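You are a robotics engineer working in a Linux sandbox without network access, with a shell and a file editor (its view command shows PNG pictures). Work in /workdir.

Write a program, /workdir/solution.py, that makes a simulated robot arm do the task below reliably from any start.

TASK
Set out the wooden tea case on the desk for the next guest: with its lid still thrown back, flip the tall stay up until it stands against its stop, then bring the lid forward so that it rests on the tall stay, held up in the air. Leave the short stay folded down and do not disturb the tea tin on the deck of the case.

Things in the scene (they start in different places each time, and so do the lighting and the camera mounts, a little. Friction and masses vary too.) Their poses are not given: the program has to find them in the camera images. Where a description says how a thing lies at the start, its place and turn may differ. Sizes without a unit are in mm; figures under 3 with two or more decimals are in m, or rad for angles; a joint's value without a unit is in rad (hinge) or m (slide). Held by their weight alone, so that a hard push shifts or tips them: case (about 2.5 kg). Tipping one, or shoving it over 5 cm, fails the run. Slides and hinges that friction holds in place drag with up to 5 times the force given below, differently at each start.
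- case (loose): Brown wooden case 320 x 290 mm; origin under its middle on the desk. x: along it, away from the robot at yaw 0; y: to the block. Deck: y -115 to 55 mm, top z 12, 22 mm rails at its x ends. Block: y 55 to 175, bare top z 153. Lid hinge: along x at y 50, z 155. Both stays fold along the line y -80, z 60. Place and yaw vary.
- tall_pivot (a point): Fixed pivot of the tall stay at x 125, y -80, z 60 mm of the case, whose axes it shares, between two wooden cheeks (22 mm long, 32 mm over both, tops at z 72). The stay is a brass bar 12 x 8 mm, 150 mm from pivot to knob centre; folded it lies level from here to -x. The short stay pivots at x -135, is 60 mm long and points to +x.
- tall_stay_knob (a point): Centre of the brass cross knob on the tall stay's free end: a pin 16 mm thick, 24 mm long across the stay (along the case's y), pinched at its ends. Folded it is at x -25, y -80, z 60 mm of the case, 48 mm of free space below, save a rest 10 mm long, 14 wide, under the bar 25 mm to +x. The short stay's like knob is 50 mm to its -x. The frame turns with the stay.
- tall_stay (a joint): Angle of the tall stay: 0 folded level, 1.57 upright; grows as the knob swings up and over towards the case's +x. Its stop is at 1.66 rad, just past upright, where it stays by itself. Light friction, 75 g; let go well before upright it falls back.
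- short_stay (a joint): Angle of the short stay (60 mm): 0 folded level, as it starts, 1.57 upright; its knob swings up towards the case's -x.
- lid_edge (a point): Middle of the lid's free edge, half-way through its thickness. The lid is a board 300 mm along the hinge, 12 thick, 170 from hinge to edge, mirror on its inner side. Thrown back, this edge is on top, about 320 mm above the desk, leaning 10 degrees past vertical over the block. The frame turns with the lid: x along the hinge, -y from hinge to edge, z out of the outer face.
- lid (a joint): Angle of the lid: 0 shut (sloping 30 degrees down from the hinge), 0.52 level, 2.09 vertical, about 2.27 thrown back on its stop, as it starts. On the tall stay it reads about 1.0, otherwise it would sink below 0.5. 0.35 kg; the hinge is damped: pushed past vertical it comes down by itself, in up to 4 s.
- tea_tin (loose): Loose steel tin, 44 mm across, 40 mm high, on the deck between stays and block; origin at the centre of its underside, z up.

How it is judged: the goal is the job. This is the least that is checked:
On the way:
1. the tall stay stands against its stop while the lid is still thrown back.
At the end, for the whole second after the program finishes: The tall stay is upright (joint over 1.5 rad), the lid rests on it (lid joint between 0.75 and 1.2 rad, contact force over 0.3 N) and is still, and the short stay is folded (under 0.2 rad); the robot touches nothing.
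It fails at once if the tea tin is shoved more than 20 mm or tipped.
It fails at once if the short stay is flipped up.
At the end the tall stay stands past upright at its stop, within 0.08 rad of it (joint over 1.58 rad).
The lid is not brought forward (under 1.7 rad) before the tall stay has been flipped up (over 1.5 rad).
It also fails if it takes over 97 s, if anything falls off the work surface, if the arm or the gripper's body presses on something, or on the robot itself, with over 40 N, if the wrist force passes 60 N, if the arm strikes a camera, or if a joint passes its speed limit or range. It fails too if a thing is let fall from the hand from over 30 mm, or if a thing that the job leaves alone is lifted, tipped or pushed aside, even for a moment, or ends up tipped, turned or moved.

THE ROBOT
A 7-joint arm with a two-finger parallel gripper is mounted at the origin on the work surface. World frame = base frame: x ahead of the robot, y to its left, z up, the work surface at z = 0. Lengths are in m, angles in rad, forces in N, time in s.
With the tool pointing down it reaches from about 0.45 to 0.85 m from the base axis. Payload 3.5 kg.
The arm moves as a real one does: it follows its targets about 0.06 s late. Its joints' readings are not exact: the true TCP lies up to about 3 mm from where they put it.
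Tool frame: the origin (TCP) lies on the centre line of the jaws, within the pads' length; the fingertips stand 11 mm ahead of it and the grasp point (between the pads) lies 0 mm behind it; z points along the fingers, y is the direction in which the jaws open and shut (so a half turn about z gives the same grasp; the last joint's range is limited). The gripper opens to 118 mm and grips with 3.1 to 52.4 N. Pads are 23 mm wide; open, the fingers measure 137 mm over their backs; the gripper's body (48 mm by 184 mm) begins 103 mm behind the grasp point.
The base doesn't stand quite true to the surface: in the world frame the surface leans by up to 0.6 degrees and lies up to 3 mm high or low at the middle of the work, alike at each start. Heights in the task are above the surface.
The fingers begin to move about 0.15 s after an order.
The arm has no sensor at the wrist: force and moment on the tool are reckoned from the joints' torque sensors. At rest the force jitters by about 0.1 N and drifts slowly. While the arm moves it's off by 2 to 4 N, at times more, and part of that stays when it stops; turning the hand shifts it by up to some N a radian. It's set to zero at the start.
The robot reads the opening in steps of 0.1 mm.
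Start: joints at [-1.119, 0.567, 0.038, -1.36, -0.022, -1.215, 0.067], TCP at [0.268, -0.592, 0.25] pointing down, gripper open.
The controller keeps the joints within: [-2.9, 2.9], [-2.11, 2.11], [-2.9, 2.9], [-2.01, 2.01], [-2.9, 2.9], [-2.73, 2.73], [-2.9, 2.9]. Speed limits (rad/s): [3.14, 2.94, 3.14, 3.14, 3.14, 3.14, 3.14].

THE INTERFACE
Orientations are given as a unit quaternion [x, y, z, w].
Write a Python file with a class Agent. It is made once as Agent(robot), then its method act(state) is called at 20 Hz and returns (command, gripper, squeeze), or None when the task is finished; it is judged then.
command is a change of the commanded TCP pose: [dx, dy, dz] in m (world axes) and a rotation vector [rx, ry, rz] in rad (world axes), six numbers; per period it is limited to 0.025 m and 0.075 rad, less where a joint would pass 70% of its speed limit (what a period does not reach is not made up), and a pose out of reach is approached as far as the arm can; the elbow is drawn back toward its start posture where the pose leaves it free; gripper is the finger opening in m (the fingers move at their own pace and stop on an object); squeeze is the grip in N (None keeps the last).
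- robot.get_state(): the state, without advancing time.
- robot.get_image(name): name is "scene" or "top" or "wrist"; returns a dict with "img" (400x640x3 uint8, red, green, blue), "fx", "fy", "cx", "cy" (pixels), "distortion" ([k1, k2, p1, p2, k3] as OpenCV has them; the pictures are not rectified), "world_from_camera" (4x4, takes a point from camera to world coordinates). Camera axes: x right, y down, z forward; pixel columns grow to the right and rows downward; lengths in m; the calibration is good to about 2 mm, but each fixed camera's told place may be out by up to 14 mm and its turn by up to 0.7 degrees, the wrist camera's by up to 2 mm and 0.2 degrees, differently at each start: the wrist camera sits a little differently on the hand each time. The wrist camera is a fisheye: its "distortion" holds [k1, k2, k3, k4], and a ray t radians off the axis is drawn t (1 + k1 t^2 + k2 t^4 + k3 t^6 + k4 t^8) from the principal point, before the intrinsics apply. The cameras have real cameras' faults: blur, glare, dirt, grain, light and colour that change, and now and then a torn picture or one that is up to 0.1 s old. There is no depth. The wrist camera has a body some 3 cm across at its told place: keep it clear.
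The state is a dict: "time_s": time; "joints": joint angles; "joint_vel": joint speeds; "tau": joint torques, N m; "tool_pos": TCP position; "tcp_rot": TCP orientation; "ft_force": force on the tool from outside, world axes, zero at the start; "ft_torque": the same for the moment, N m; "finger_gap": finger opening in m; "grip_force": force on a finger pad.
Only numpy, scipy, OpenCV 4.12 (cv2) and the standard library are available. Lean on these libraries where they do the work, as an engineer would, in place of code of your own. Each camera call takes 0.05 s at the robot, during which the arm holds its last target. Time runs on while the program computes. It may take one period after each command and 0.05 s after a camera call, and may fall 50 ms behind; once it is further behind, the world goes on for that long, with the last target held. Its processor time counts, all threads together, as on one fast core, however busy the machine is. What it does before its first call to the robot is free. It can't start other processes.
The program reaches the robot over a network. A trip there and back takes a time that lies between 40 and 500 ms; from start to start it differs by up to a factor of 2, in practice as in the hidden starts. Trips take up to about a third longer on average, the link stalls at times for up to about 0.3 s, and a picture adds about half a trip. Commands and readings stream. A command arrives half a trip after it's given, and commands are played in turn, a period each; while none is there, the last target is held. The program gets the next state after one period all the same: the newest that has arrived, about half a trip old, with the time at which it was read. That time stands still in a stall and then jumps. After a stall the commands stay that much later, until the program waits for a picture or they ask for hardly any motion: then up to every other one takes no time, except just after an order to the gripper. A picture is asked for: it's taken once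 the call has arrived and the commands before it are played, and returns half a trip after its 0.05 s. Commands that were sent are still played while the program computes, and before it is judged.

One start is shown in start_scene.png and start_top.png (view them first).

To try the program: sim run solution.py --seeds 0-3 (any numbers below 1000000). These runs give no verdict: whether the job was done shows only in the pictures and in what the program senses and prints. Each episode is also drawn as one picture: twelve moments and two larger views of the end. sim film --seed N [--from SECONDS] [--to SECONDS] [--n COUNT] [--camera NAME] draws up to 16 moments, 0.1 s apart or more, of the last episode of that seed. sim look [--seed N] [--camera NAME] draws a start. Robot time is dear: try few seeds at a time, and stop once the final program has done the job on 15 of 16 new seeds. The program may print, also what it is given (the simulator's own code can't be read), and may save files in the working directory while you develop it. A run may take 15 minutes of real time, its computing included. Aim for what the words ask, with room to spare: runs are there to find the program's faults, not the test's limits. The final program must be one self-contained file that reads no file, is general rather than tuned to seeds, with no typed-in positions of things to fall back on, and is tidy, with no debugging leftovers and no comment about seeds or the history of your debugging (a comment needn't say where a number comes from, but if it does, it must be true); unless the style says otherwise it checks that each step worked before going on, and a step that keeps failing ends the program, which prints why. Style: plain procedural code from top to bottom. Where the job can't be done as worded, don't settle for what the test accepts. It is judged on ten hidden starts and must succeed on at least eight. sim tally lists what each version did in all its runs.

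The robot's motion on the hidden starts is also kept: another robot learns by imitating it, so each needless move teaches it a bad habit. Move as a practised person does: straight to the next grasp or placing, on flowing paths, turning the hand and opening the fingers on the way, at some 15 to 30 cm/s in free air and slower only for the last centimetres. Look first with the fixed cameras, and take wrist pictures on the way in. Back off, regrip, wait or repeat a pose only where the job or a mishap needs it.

View /workdir/start_scene.png

View /workdir/start_top.png

```bash
cd /workdir; ls -la; sim --help; nproc; python3 -c "import cv2,scipy,numpy;print(cv2.__version__,scipy.__version__,numpy.__version__)"
```

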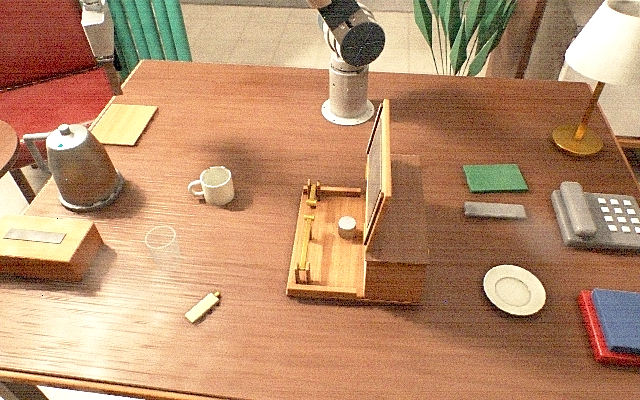

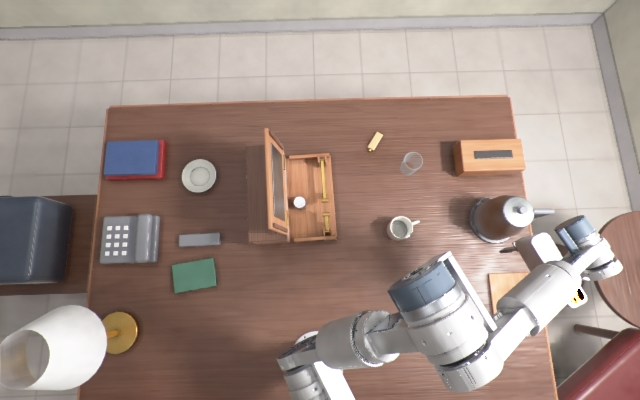

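```text
total 872
drwxr-xr-x  3 agent agent   4096 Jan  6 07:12 .
drwxr-xr-x 23 root  root    4096 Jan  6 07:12 ..
drwxr-xr-x  2 agent agent   4096 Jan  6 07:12 pics
-rw-r--r--  1 agent agent 594182 Jan  1  1970 start_scene.png
-rw-r--r--  1 agent agent 281489 Jan  1  1970 start_top.png
usage: sim [-h] {run,look,film,tally} ...

positional arguments:
  {run,look,film,tally}

options:
  -h, --help            show this help message and exit
4
4.12.0 1.16.1 2.3.5
```

```bash
cd /workdir; for c in run look film tally; do sim $c --help; done; sim look --seed 1; sim look --seed 2 --camera top; ls pics
```

```text
usage: sim run [-h] [--seeds SEEDS] [--film] program

positional arguments:
  program

options:
  -h, --help     show this help message and exit
  --seeds SEEDS
  --film
usage: sim look [-h] [--seed SEED] [--camera CAMERA]

options:
  -h, --help       show this help message and exit
  --seed SEED
  --camera CAMERA
usage: sim film [-h] [--seed SEED] [--from START] [--to STOP] [--n N]
                [--camera CAMERA]

options:
  -h, --help       show this help message and exit
  --seed SEED
  --from START
  --to STOP
  --n N
  --camera CAMERA
usage: sim tally [-h] [program]

positional arguments:
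  program

options:
  -h, --help  show this help message and exit
picture: /workdir/pics/look_1.png
picture: /workdir/pics/look_2.png
look_1.png
look_2.png
```

View /workdir/pics/look_1.png

View /workdir/pics/look_2.png

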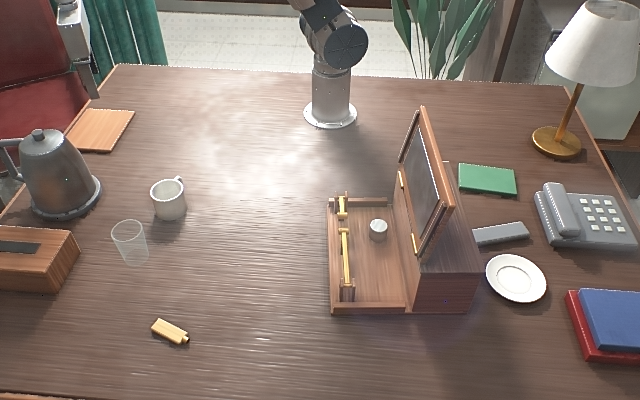

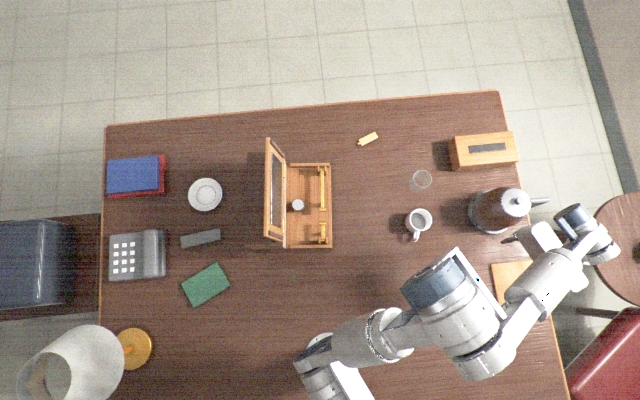

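```bash
cd /workdir; mkdir -p data dev; cat > dev/grab.py <<'E'
import numpy as np, pickle, time, os
class Agent:
    def __init__(s, robot):
        s.r=robot
    def act(s, st):
        d={'state':st}
        for n in ('top','scene','wrist'):
            d[n]=s.r.get_image(n); print(n, s.r.get_state()['time_s'])
        pickle.dump(d,open('/workdir/data/g_%d.pkl'%(time.time()*1000),'wb'))
        np.set_printoptions(precision=4,suppress=True)
        print(st)
        for n in ('top','scene','wrist'): print(n,{k:v for k,v in d[n].items() if k!='img'})
        return None
E
sim run dev/grab.py --seeds 0-7 | head -90; ls data pics
```

```text
seed 0: ran (3.14 s)
  peaks (forces smoothed over 0.04 s; joint_speed as a share of its limit): {'wrist_N': 0.12, 'joint_speed': 0.0}
  printed:
    top 0.4167
    scene 1.0
    wrist 1.65
    {'time_s': 0.0, 'joints': array([-1.1192,  0.5674,  0.0386, -1.3606, -0.022 , -1.2153,  0.067 ]), 'joint_vel': array([-0.001 , -0.0003, -0.001 ,  0.0001,  0.0004,  0.0013,  0.    ]), 'tau': array([  0.2932, -54.5711,  -1.5289,  11.8699,  -0.5467,   0.0185,
             0.0106]), 'tool_pos': array([ 0.2678, -0.592 ,  0.2488]), 'tcp_rot': array([ 0.8403, -0.5421, -0.0006, -0.0004]), 'ft_force': array([0., 0., 0.]), 'ft_torque': array([-0.0031, -0.002 , -0.0047]), 'grip_force': 0.0, 'finger_gap': 0.117957}
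    top {'fx': 361.6333333333333, 'fy': 361.21666666666664, 'cx': 319.85, 'cy': 198.54166666666666, 'distortion': array([-0.0539,  0.0591, -0.0008,  0.0007, -0.0192]), 'world_from_camera': array([[-0.0307, -0.9787,  0.2032,  0.3007],
           [-0.9995,  0.0304, -0.0045, -0.0184],
           [-0.0018, -0.2033, -0.9791,  1.3185],
           [ 0.    ,  0.    ,  0.    ,  1.    ]])}
    scene {'fx': 490.84, 'fy': 490.84, 'cx': 316.42, 'cy': 177.2, 'distortion': array([0., 0., 0., 0., 0.]), 'world_from_camera': array([[-0.1226,  0.6752, -0.7274,  1.3115],
           [ 0.9924,  0.0924, -0.0814,  0.0841],
           [ 0.0122, -0.7318, -0.6814,  0.9474],
           [ 0.    ,  0.    ,  0.    ,  1.    ]])}
    wrist {'fx': 419.3, 'fy': 419.0, 'cx': 319.5, 'cy': 199.5, 'distortion': array([-0.012,  0.   ,  0.   ,  0.   ]), 'world_from_camera': array([[-0.9109, -0.3988, -0.1058,  0.3043],
           [-0.4126,  0.8804,  0.2337, -0.6617],
           [-0.0001,  0.2566, -0.9665,  0.4236],
           [ 0.    ,  0.    ,  0.    ,  1.    ]])}
seed 1: ran (3.18 s)
  peaks (forces smoothed over 0.04 s; joint_speed as a share of its limit): {'wrist_N': 0.12, 'joint_speed': 0.0}
  printed:
    top 0.4167
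    scene 1.0083
    wrist 1.7
    {'time_s': 0.0, 'joints': array([-1.1192,  0.5674,  0.0386, -1.3606, -0.022 , -1.2153,  0.067 ]), 'joint_vel': array([-0.0009,  0.0001,  0.0009,  0.001 ,  0.0005,  0.0006,  0.0003]), 'tau': array([  0.2948, -54.5596,  -1.5234,  11.8836,  -0.5365,   0.0229,
             0.0104]), 'tool_pos': array([ 0.2678, -0.592 ,  0.2488]), 'tcp_rot': array([ 0.8403, -0.5421, -0.0006, -0.0004]), 'ft_force': array([0., 0., 0.]), 'ft_torque': array([ 0.0046, -0.0105,  0.0031]), 'grip_force': 0.0, 'finger_gap': 0.117957}
    top {'fx': 361.6333333333333, 'fy': 361.21666666666664, 'cx': 319.85, 'cy': 198.54166666666666, 'distortion': array([-0.0539,  0.0591, -0.0008,  0.0007, -0.0192]), 'world_from_camera': array([[-0.0393, -0.9766,  0.2117,  0.2734],
           [-0.9991,  0.0414,  0.0052, -0.0047],
           [-0.0138, -0.2113, -0.9773,  1.3335],
           [ 0.    ,  0.    ,  0.    ,  1.    ]])}
    scene {'fx': 490.84, 'fy': 490.84, 'cx': 316.42, 'cy': 177.2, 'distortion': array([0., 0., 0., 0., 0.]), 'world_from_camera': array([[-0.0898,  0.6667, -0.7399,  1.3173],
           [ 0.9959,  0.0681, -0.0595,  0.065 ],
           [ 0.0108, -0.7422, -0.6701,  0.9013],
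           [ 0.    ,  0.    ,  0.    ,  1.    ]])}
    wrist {'fx': 419.3, 'fy': 419.0, 'cx': 319.5, 'cy': 199.5, 'distortion': array([-0.012,  0.   ,  0.   ,  0.   ]), 'world_from_camera': array([[-0.9109, -0.3988, -0.1058,  0.3043],
           [-0.4126,  0.8804,  0.2337, -0.6617],
           [-0.0001,  0.2566, -0.9665,  0.4236],
           [ 0.    ,  0.    ,  0.    ,  1.    ]])}
seed 2: ran (2.94 s)
  peaks (forces smoothed over 0.04 s; joint_speed as a share of its limit): {'wrist_N': 0.12, 'joint_speed': 0.0}
  printed:
    top 0.375
    scene 0.9333
    wrist 1.45
    {'time_s': 0.0, 'joints': array([-1.1192,  0.5674,  0.0386, -1.3606, -0.022 , -1.2153,  0.067 ]), 'joint_vel': array([ 0.0006,  0.0005,  0.0004, -0.0006,  0.0004,  0.    ,  0.    ]), 'tau': array([  0.293 , -54.5702,  -1.5406,  11.8697,  -0.5436,   0.0193,
            -0.0018]), 'tool_pos': array([ 0.2678, -0.592 ,  0.2488]), 'tcp_rot': array([ 0.8403, -0.5421, -0.0006, -0.0004]), 'ft_force': array([0., 0., 0.]), 'ft_torque': array([ 0.0012,  0.006 , -0.0033]), 'grip_force': 0.0, 'finger_gap': 0.117957}
    top {'fx': 361.6333333333333, 'fy': 361.21666666666664, 'cx': 319.85, 'cy': 198.54166666666666, 'distortion': array([-0.0539,  0.0591, -0.0008,  0.0007, -0.0192]), 'world_from_camera': array([[-0.1027, -0.9722,  0.2104,  0.292 ],
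           [-0.9947,  0.0999, -0.0236,  0.0084],
           [ 0.0019, -0.2117, -0.9773,  1.3475],
           [ 0.    ,  0.    ,  0.    ,  1.    ]])}
    scene {'fx': 490.84, 'fy': 490.84, 'cx': 316.42, 'cy': 177.2, 'distortion': array([0., 0., 0., 0., 0.]), 'world_from_camera': array([[-0.1287,  0.6729, -0.7285,  1.328 ],
           [ 0.9916,  0.0799, -0.1014,  0.0967],
           [-0.01  , -0.7354, -0.6775,  0.9251],
           [ 0.    ,  0.    ,  0.    ,  1.    ]])}
    wrist {'fx': 419.3, 'fy': 419.0, 'cx': 319.5, 'cy': 199.5, 'distortion': array([-0.012,  0.   ,  0.   ,  0.   ]), 'world_from_camera': array([[-0.9109, -0.3988, -0.1058,  0.3043],
           [-0.4126,  0.8804,  0.2337, -0.6617],
           [-0.0001,  0.2566, -0.9665,  0.4236],
           [ 0.    ,  0.    ,  0.    ,  1.    ]])}
seed 3: ran (3.18 s)
  peaks (forces smoothed over 0.04 s; joint_speed as a share of its limit): {'wrist_N': 0.12, 'joint_speed': 0.0}
  printed:
    top 0.4417
    scene 1.05
    wrist 1.6667
    {'time_s': 0.0, 'joints': array([-1.1192,  0.5674,  0.0386, -1.3606, -0.022 , -1.2153,  0.067 ]), 'joint_vel': array([ 0.0001,  0.0007, -0.0004, -0.0004, -0.0001, -0.0009, -0.0001]), 'tau': array([  0.3047, -54.5653,  -1.5346,  11.8592,  -0.5439,   0.0259,
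             0.0129]), 'tool_pos': array([ 0.2678, -0.592 ,  0.2488]), 'tcp_rot': array([ 0.8403, -0.5421, -0.0006, -0.0004]), 'ft_force': array([0., 0., 0.]), 'ft_torque': array([-0.0031, -0.0042, -0.0065]), 'grip_force': 0.0, 'finger_gap': 0.117957}
    top {'fx': 361.6333333333333, 'fy': 361.21666666666664, 'cx': 319.85, 'cy': 198.54166666666666, 'distortion': array([-0.0539,  0.0591, -0.0008,  0.0007, -0.0192]), 'world_from_camera': array([[ 0.0233, -0.9839,  0.1771,  0.3041],
           [-0.9997, -0.0228,  0.0051, -0.0079],
           [-0.0009, -0.1772, -0.9842,  1.3467],
           [ 0.    ,  0.    ,  0.    ,  1.    ]])}
    scene {'fx': 490.84, 'fy': 490.84, 'cx': 316.42, 'cy': 177.2, 'distortion': array([0., 0., 0., 0., 0.]), 'world_from_camera': array([[-0.1217,  0.6758, -0.727 ,  1.3299],
           [ 0.9925,  0.0768, -0.0947,  0.0831],
           [-0.0082, -0.7331, -0.6801,  0.9269],
           [ 0.    ,  0.    ,  0.    ,  1.    ]])}
    wrist {'fx': 419.3, 'fy': 419.0, 'cx': 319.5, 'cy': 199.5, 'distortion': array([-0.012,  0.   ,  0.   ,  0.   ]), 'world_from_camera': array([[-0.9109, -0.3988, -0.1058,  0.3043],
           [-0.4126,  0.8804,  0.2337, -0.6617],
           [-0.0001,  0.2566, -0.9665,  0.4236],
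           [ 0.    ,  0.    ,  0.    ,  1.    ]])}
seed 4: ran (3.45 s)
  peaks (forces smoothed over 0.04 s; joint_speed as a share of its limit): {'wrist_N': 0.12, 'joint_speed': 0.0}
  printed:
    top 0.525
    scene 1.2167
    wrist 1.8583
    {'time_s': 0.0, 'joints': array([-1.1192,  0.5674,  0.0386, -1.3606, -0.022 , -1.2153,  0.067 ]), 'joint_vel': array([-0.0003, -0.0003, -0.0007,  0.0004,  0.0003, -0.0004, -0.0001]), 'tau': array([  0.2971, -54.5795,  -1.5388,  11.8718,  -0.5491,   0.0344,
            -0.0046]), 'tool_pos': array([ 0.2678, -0.592 ,  0.2488]), 'tcp_rot': array([ 0.8403, -0.5421, -0.0006, -0.0004]), 'ft_force': array([0., 0., 0.]), 'ft_torque': array([ 0.0121, -0.0087,  0.013 ]), 'grip_force': 0.0, 'finger_gap': 0.117957}
    top {'fx': 361.6333333333333, 'fy': 361.21666666666664, 'cx': 319.85, 'cy': 198.54166666666666, 'distortion': array([-0.0539,  0.0591, -0.0008,  0.0007, -0.0192]), 'world_from_camera': array([[ 0.0801, -0.974 ,  0.2118,  0.2761],
           [-0.9968, -0.0788,  0.0145, -0.019 ],
data:
g_1799219618246.pkl
g_1799219618517.pkl
g_1799219620590.pkl
g_1799219621464.pkl
g_1799219631703.pkl
g_1799219633415.pkl
g_1799219633484.pkl

pics:
look_1.png
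look_2.png
```

```bash
cd /workdir; ls data pics; sim tally; cat > dev/m.py <<'E'
import pickle,glob,cv2,numpy as np
fs=sorted(glob.glob('data/g_*.pkl'))
D=[pickle.load(open(f,'rb')) for f in fs]
for n,(x0,y0,w,h) in (('top',(220,100,160,170)),('scene',(250,80,260,260))):
    t=[cv2.resize(d[n]['img'][y0:y0+h,x0:x0+w,::-1],(480,int(480*h/w)),interpolation=cv2.INTER_CUBIC) for d in D]
    while len(t)<8:t.append(t[0]*0)
    cv2.imwrite(f'pics/m_{n}.png',np.vstack([np.hstack(t[:4]),np.hstack(t[4:8])]))
cv2.imwrite('pics/w.png',D[0]['wrist']['img'][...,::-1])
E
python3 dev/m.py
```

View /workdir/pics/m_top.png

View /workdir/pics/m_scene.png

View /workdir/pics/w.png

```text
data:
g_1799219618246.pkl
g_1799219618517.pkl
g_1799219620590.pkl
g_1799219621464.pkl
g_1799219631703.pkl
g_1799219633415.pkl
g_1799219633484.pkl
g_1799219635958.pkl

pics:
look_1.png
look_2.png
version 1, dev/grab.py: 8 runs, on seeds 0-7; peak wrist force 0 N, highest fall 0 mm, largest shift of a thing to be left alone 0 mm
The program as it stands hasn't run.
```

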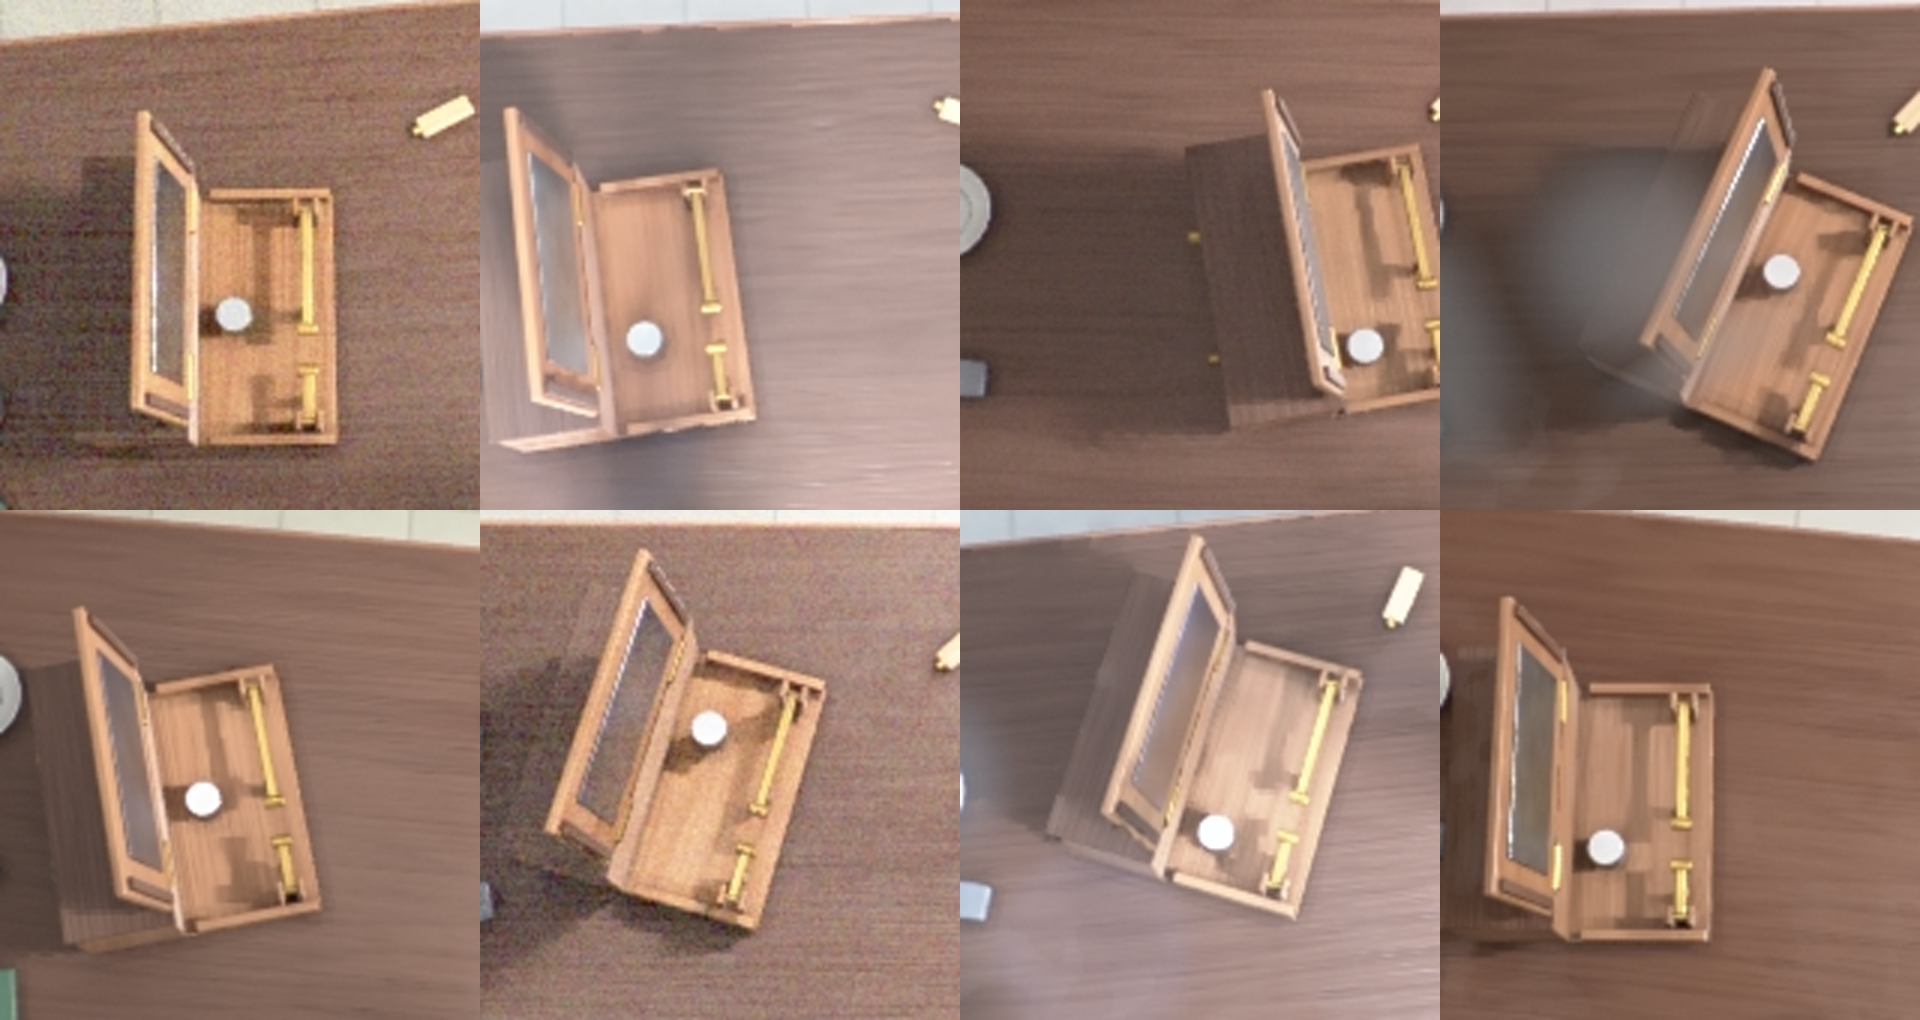

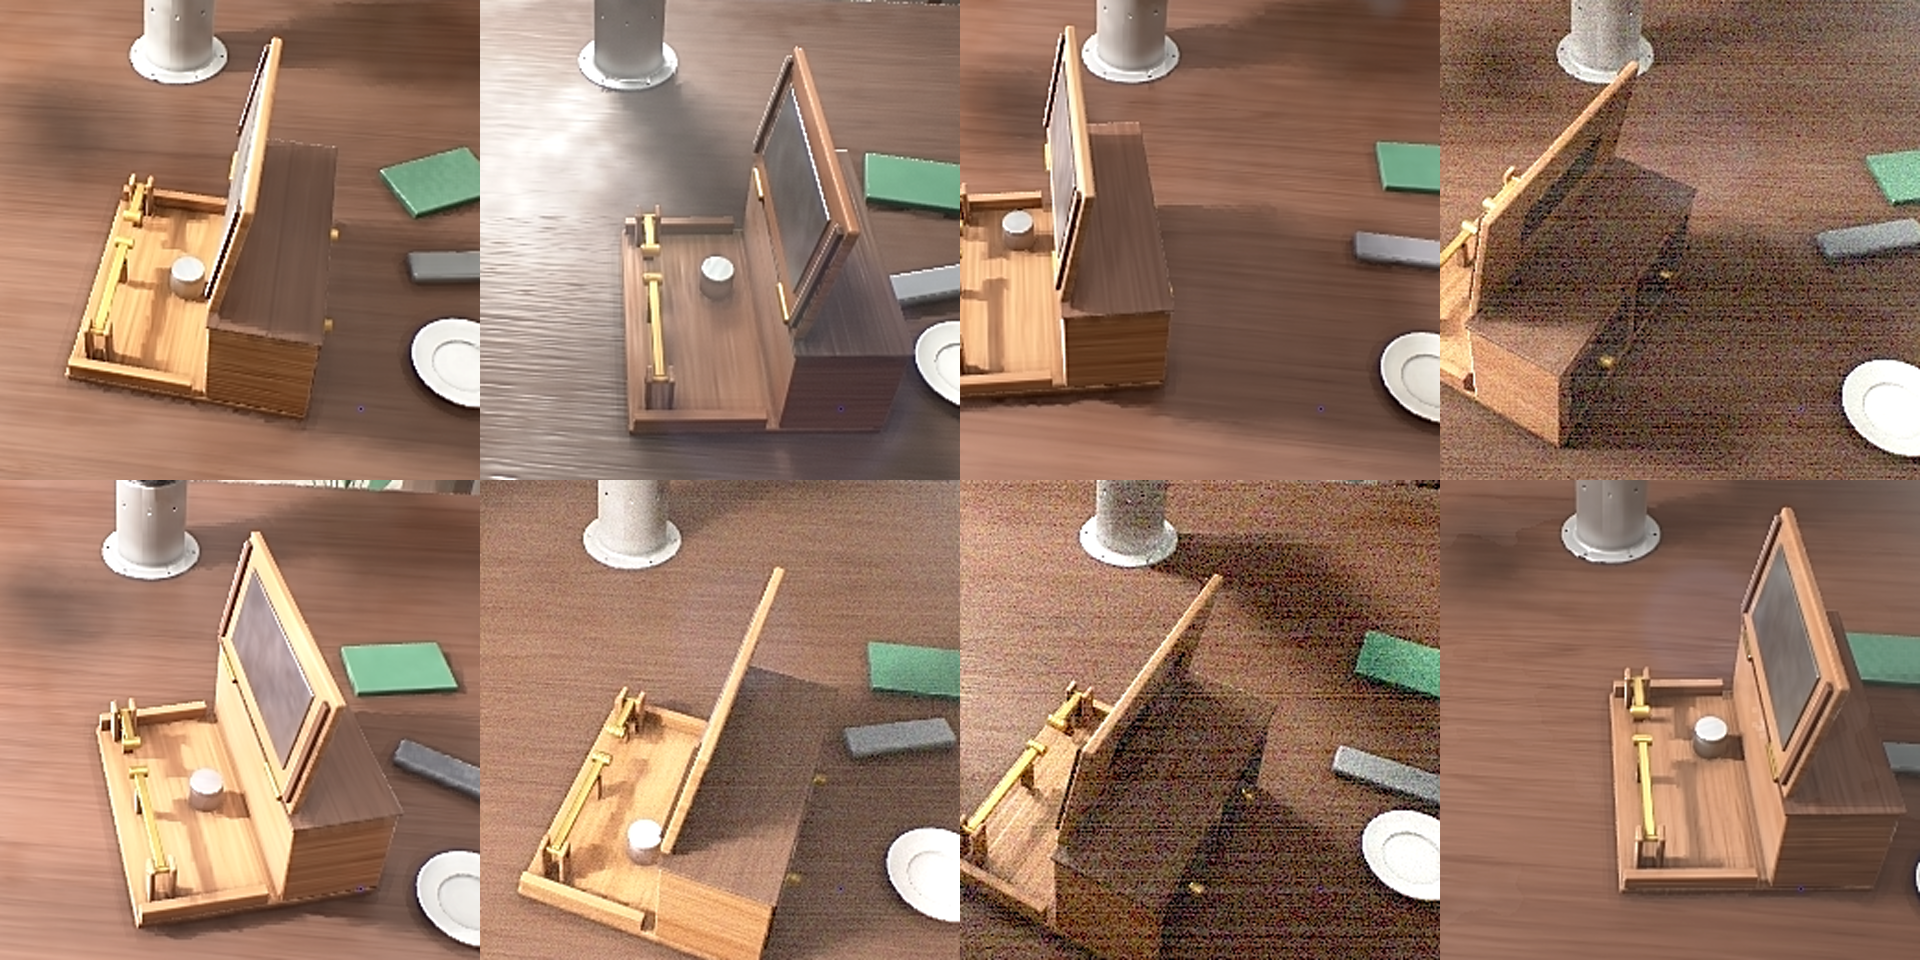

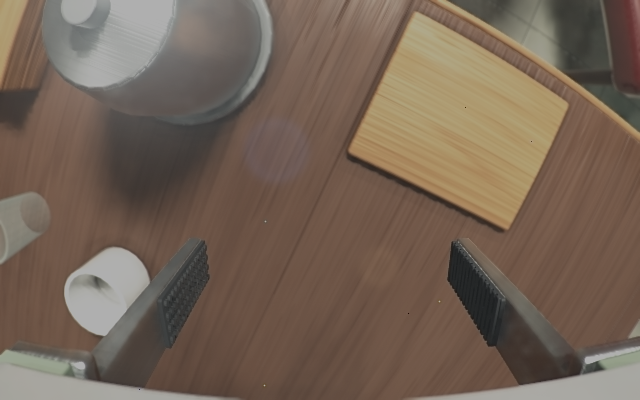

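```bash
cd /workdir; cat > dev/c.py <<'E'
import pickle,glob,cv2,numpy as np,time
from scipy.spatial.transform import Rotation as R
def project(cam,P):
    T=cam['world_from_camera']; p=(np.reshape(P,(-1,3))-T[:3,3])@T[:3,:3]
    K=np.array([[cam['fx'],0,cam['cx']],[0,cam['fy'],cam['cy']],[0,0,1]])
    d=np.asarray(cam['distortion'],float); z=np.zeros(3)
    if len(d)==4: return cv2.fisheye.projectPoints(p[None],z,z,K,d)[0].reshape(-1,2)
    return cv2.projectPoints(p,z,z,K,d)[0].reshape(-1,2)
def brass(img):
    f=cv2.GaussianBlur(img.astype(np.float32),(0,0),0.7)
    return 2*f[...,1]-f[...,0]-f[...,2]
RECT=[(-.025,.131,.006),(-.033,-.017,.012),(-.141,-.075,.006),(-.083,-.067,.012)]
def coarse(cam):
    s=.003; xs=np.arange(.25,1.05,s); ys=np.arange(-.45,.35,s)
    X,Y=np.meshgrid(xs[::8],ys[::8])
    X,Y=np.meshgrid(xs,ys)
    uv=project(cam,np.dstack([X,Y,0*X+.064])).reshape(*X.shape,2).astype(np.float32)
    m=cv2.remap(brass(cam['img']),uv,None,cv2.INTER_LINEAR)
    out=[]
    for yaw in np.arange(-np.pi,np.pi,.03):
        c,sn=np.cos(yaw),np.sin(yaw)
        g=np.arange(-55,56)*s; U,V=np.meshgrid(g,g); a=c*U+sn*V; b=-sn*U+c*V
        t=np.zeros_like(a)
        for x0,x1,h in RECT: t=np.maximum(t,np.clip(np.minimum(np.minimum(a-x0,x1-a),h-abs(b))/s+.5,0,1))
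        t=t.astype(np.float32); t=cv2.GaussianBlur(t,(0,0),.8)-cv2.GaussianBlur(t,(0,0),4)
        r=cv2.matchTemplate(m,t,cv2.TM_CCORR)/np.sum(t*t)
        _,v,_,(i,j)=cv2.minMaxLoc(r)
        out.append((v,xs[i+55]-.08*sn,ys[j+55]+.08*c,yaw))
    return np.array(out),m
if __name__=='__main__':
    np.set_printoptions(precision=3,suppress=True);ms=[]
    for f in sorted(glob.glob('data/g_*.pkl')):
        d=pickle.load(open(f,'rb'));t=time.time();o,m=coarse(d['top']);b=o[o[:,0].argmax()]
        far=o[np.hypot(o[:,1]-b[1],o[:,2]-b[2])>.04]
        print(b,far[far[:,0].argmax()],time.time()-t);ms.append(np.clip(m*2+100,0,255))
        o,m=coarse(d['scene']);print('     ',o[o[:,0].argmax()])
    cv2.imwrite('pics/t.png',cv2.resize(np.vstack([np.hstack(ms[:4]),np.hstack(ms[4:])]),None,fx=1.7,fy=1.7))
    d=pickle.load(open(sorted(glob.glob('data/g_*.pkl'))[0],'rb'))
    cv2.imwrite('pics/t2.png',np.vstack([d[n]['img'][...,::-1] for n in('top','scene')]))
E
python3 dev/c.py
```

View /workdir/pics/t.png

View /workdir/pics/t2.png

```text
[61.513  0.56   0.05  -0.082] [47.978  0.553 -0.11   3.068] 1.4411346912384033
      [78.045  0.548  0.062 -0.082]
[48.201  0.557  0.17   0.098] [35.534  0.56   0.007 -3.052] 0.9026627540588379
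      [63.789  0.578  0.149  0.098]
[44.472  0.568 -0.116  0.188] [34.603  0.588 -0.276 -2.932] 0.9169759750366211
      [68.795  0.571 -0.107  0.188]
[62.393  0.56  -0.072 -0.442] [48.408  0.486 -0.214  2.708] 0.754549503326416
      [67.299  0.534 -0.071 -0.412]
[51.043  0.558  0.116  0.278] [39.664  0.589 -0.041 -2.872] 1.3149969577789307
      [51.963  0.552  0.113  0.278]
[54.697  0.598  0.071 -0.262] [43.051  0.548 -0.08   2.888] 0.7639143466949463
      [66.7    0.613  0.071 -0.262]
[63.688  0.604 -0.004 -0.382] [50.184  0.537 -0.149  2.738] 0.6889147758483887
      [94.508  0.607 -0.013 -0.382]
[62.798  0.542  0.152  0.098] [51.869  0.551 -0.007 -3.022] 1.2914795875549316
      [90.139  0.533  0.164  0.098]
[ WARN:0@16.718] global loadsave.cpp:1063 imwrite_ Unsupported depth image for selected encoder is fallbacked to CV_8U.
```

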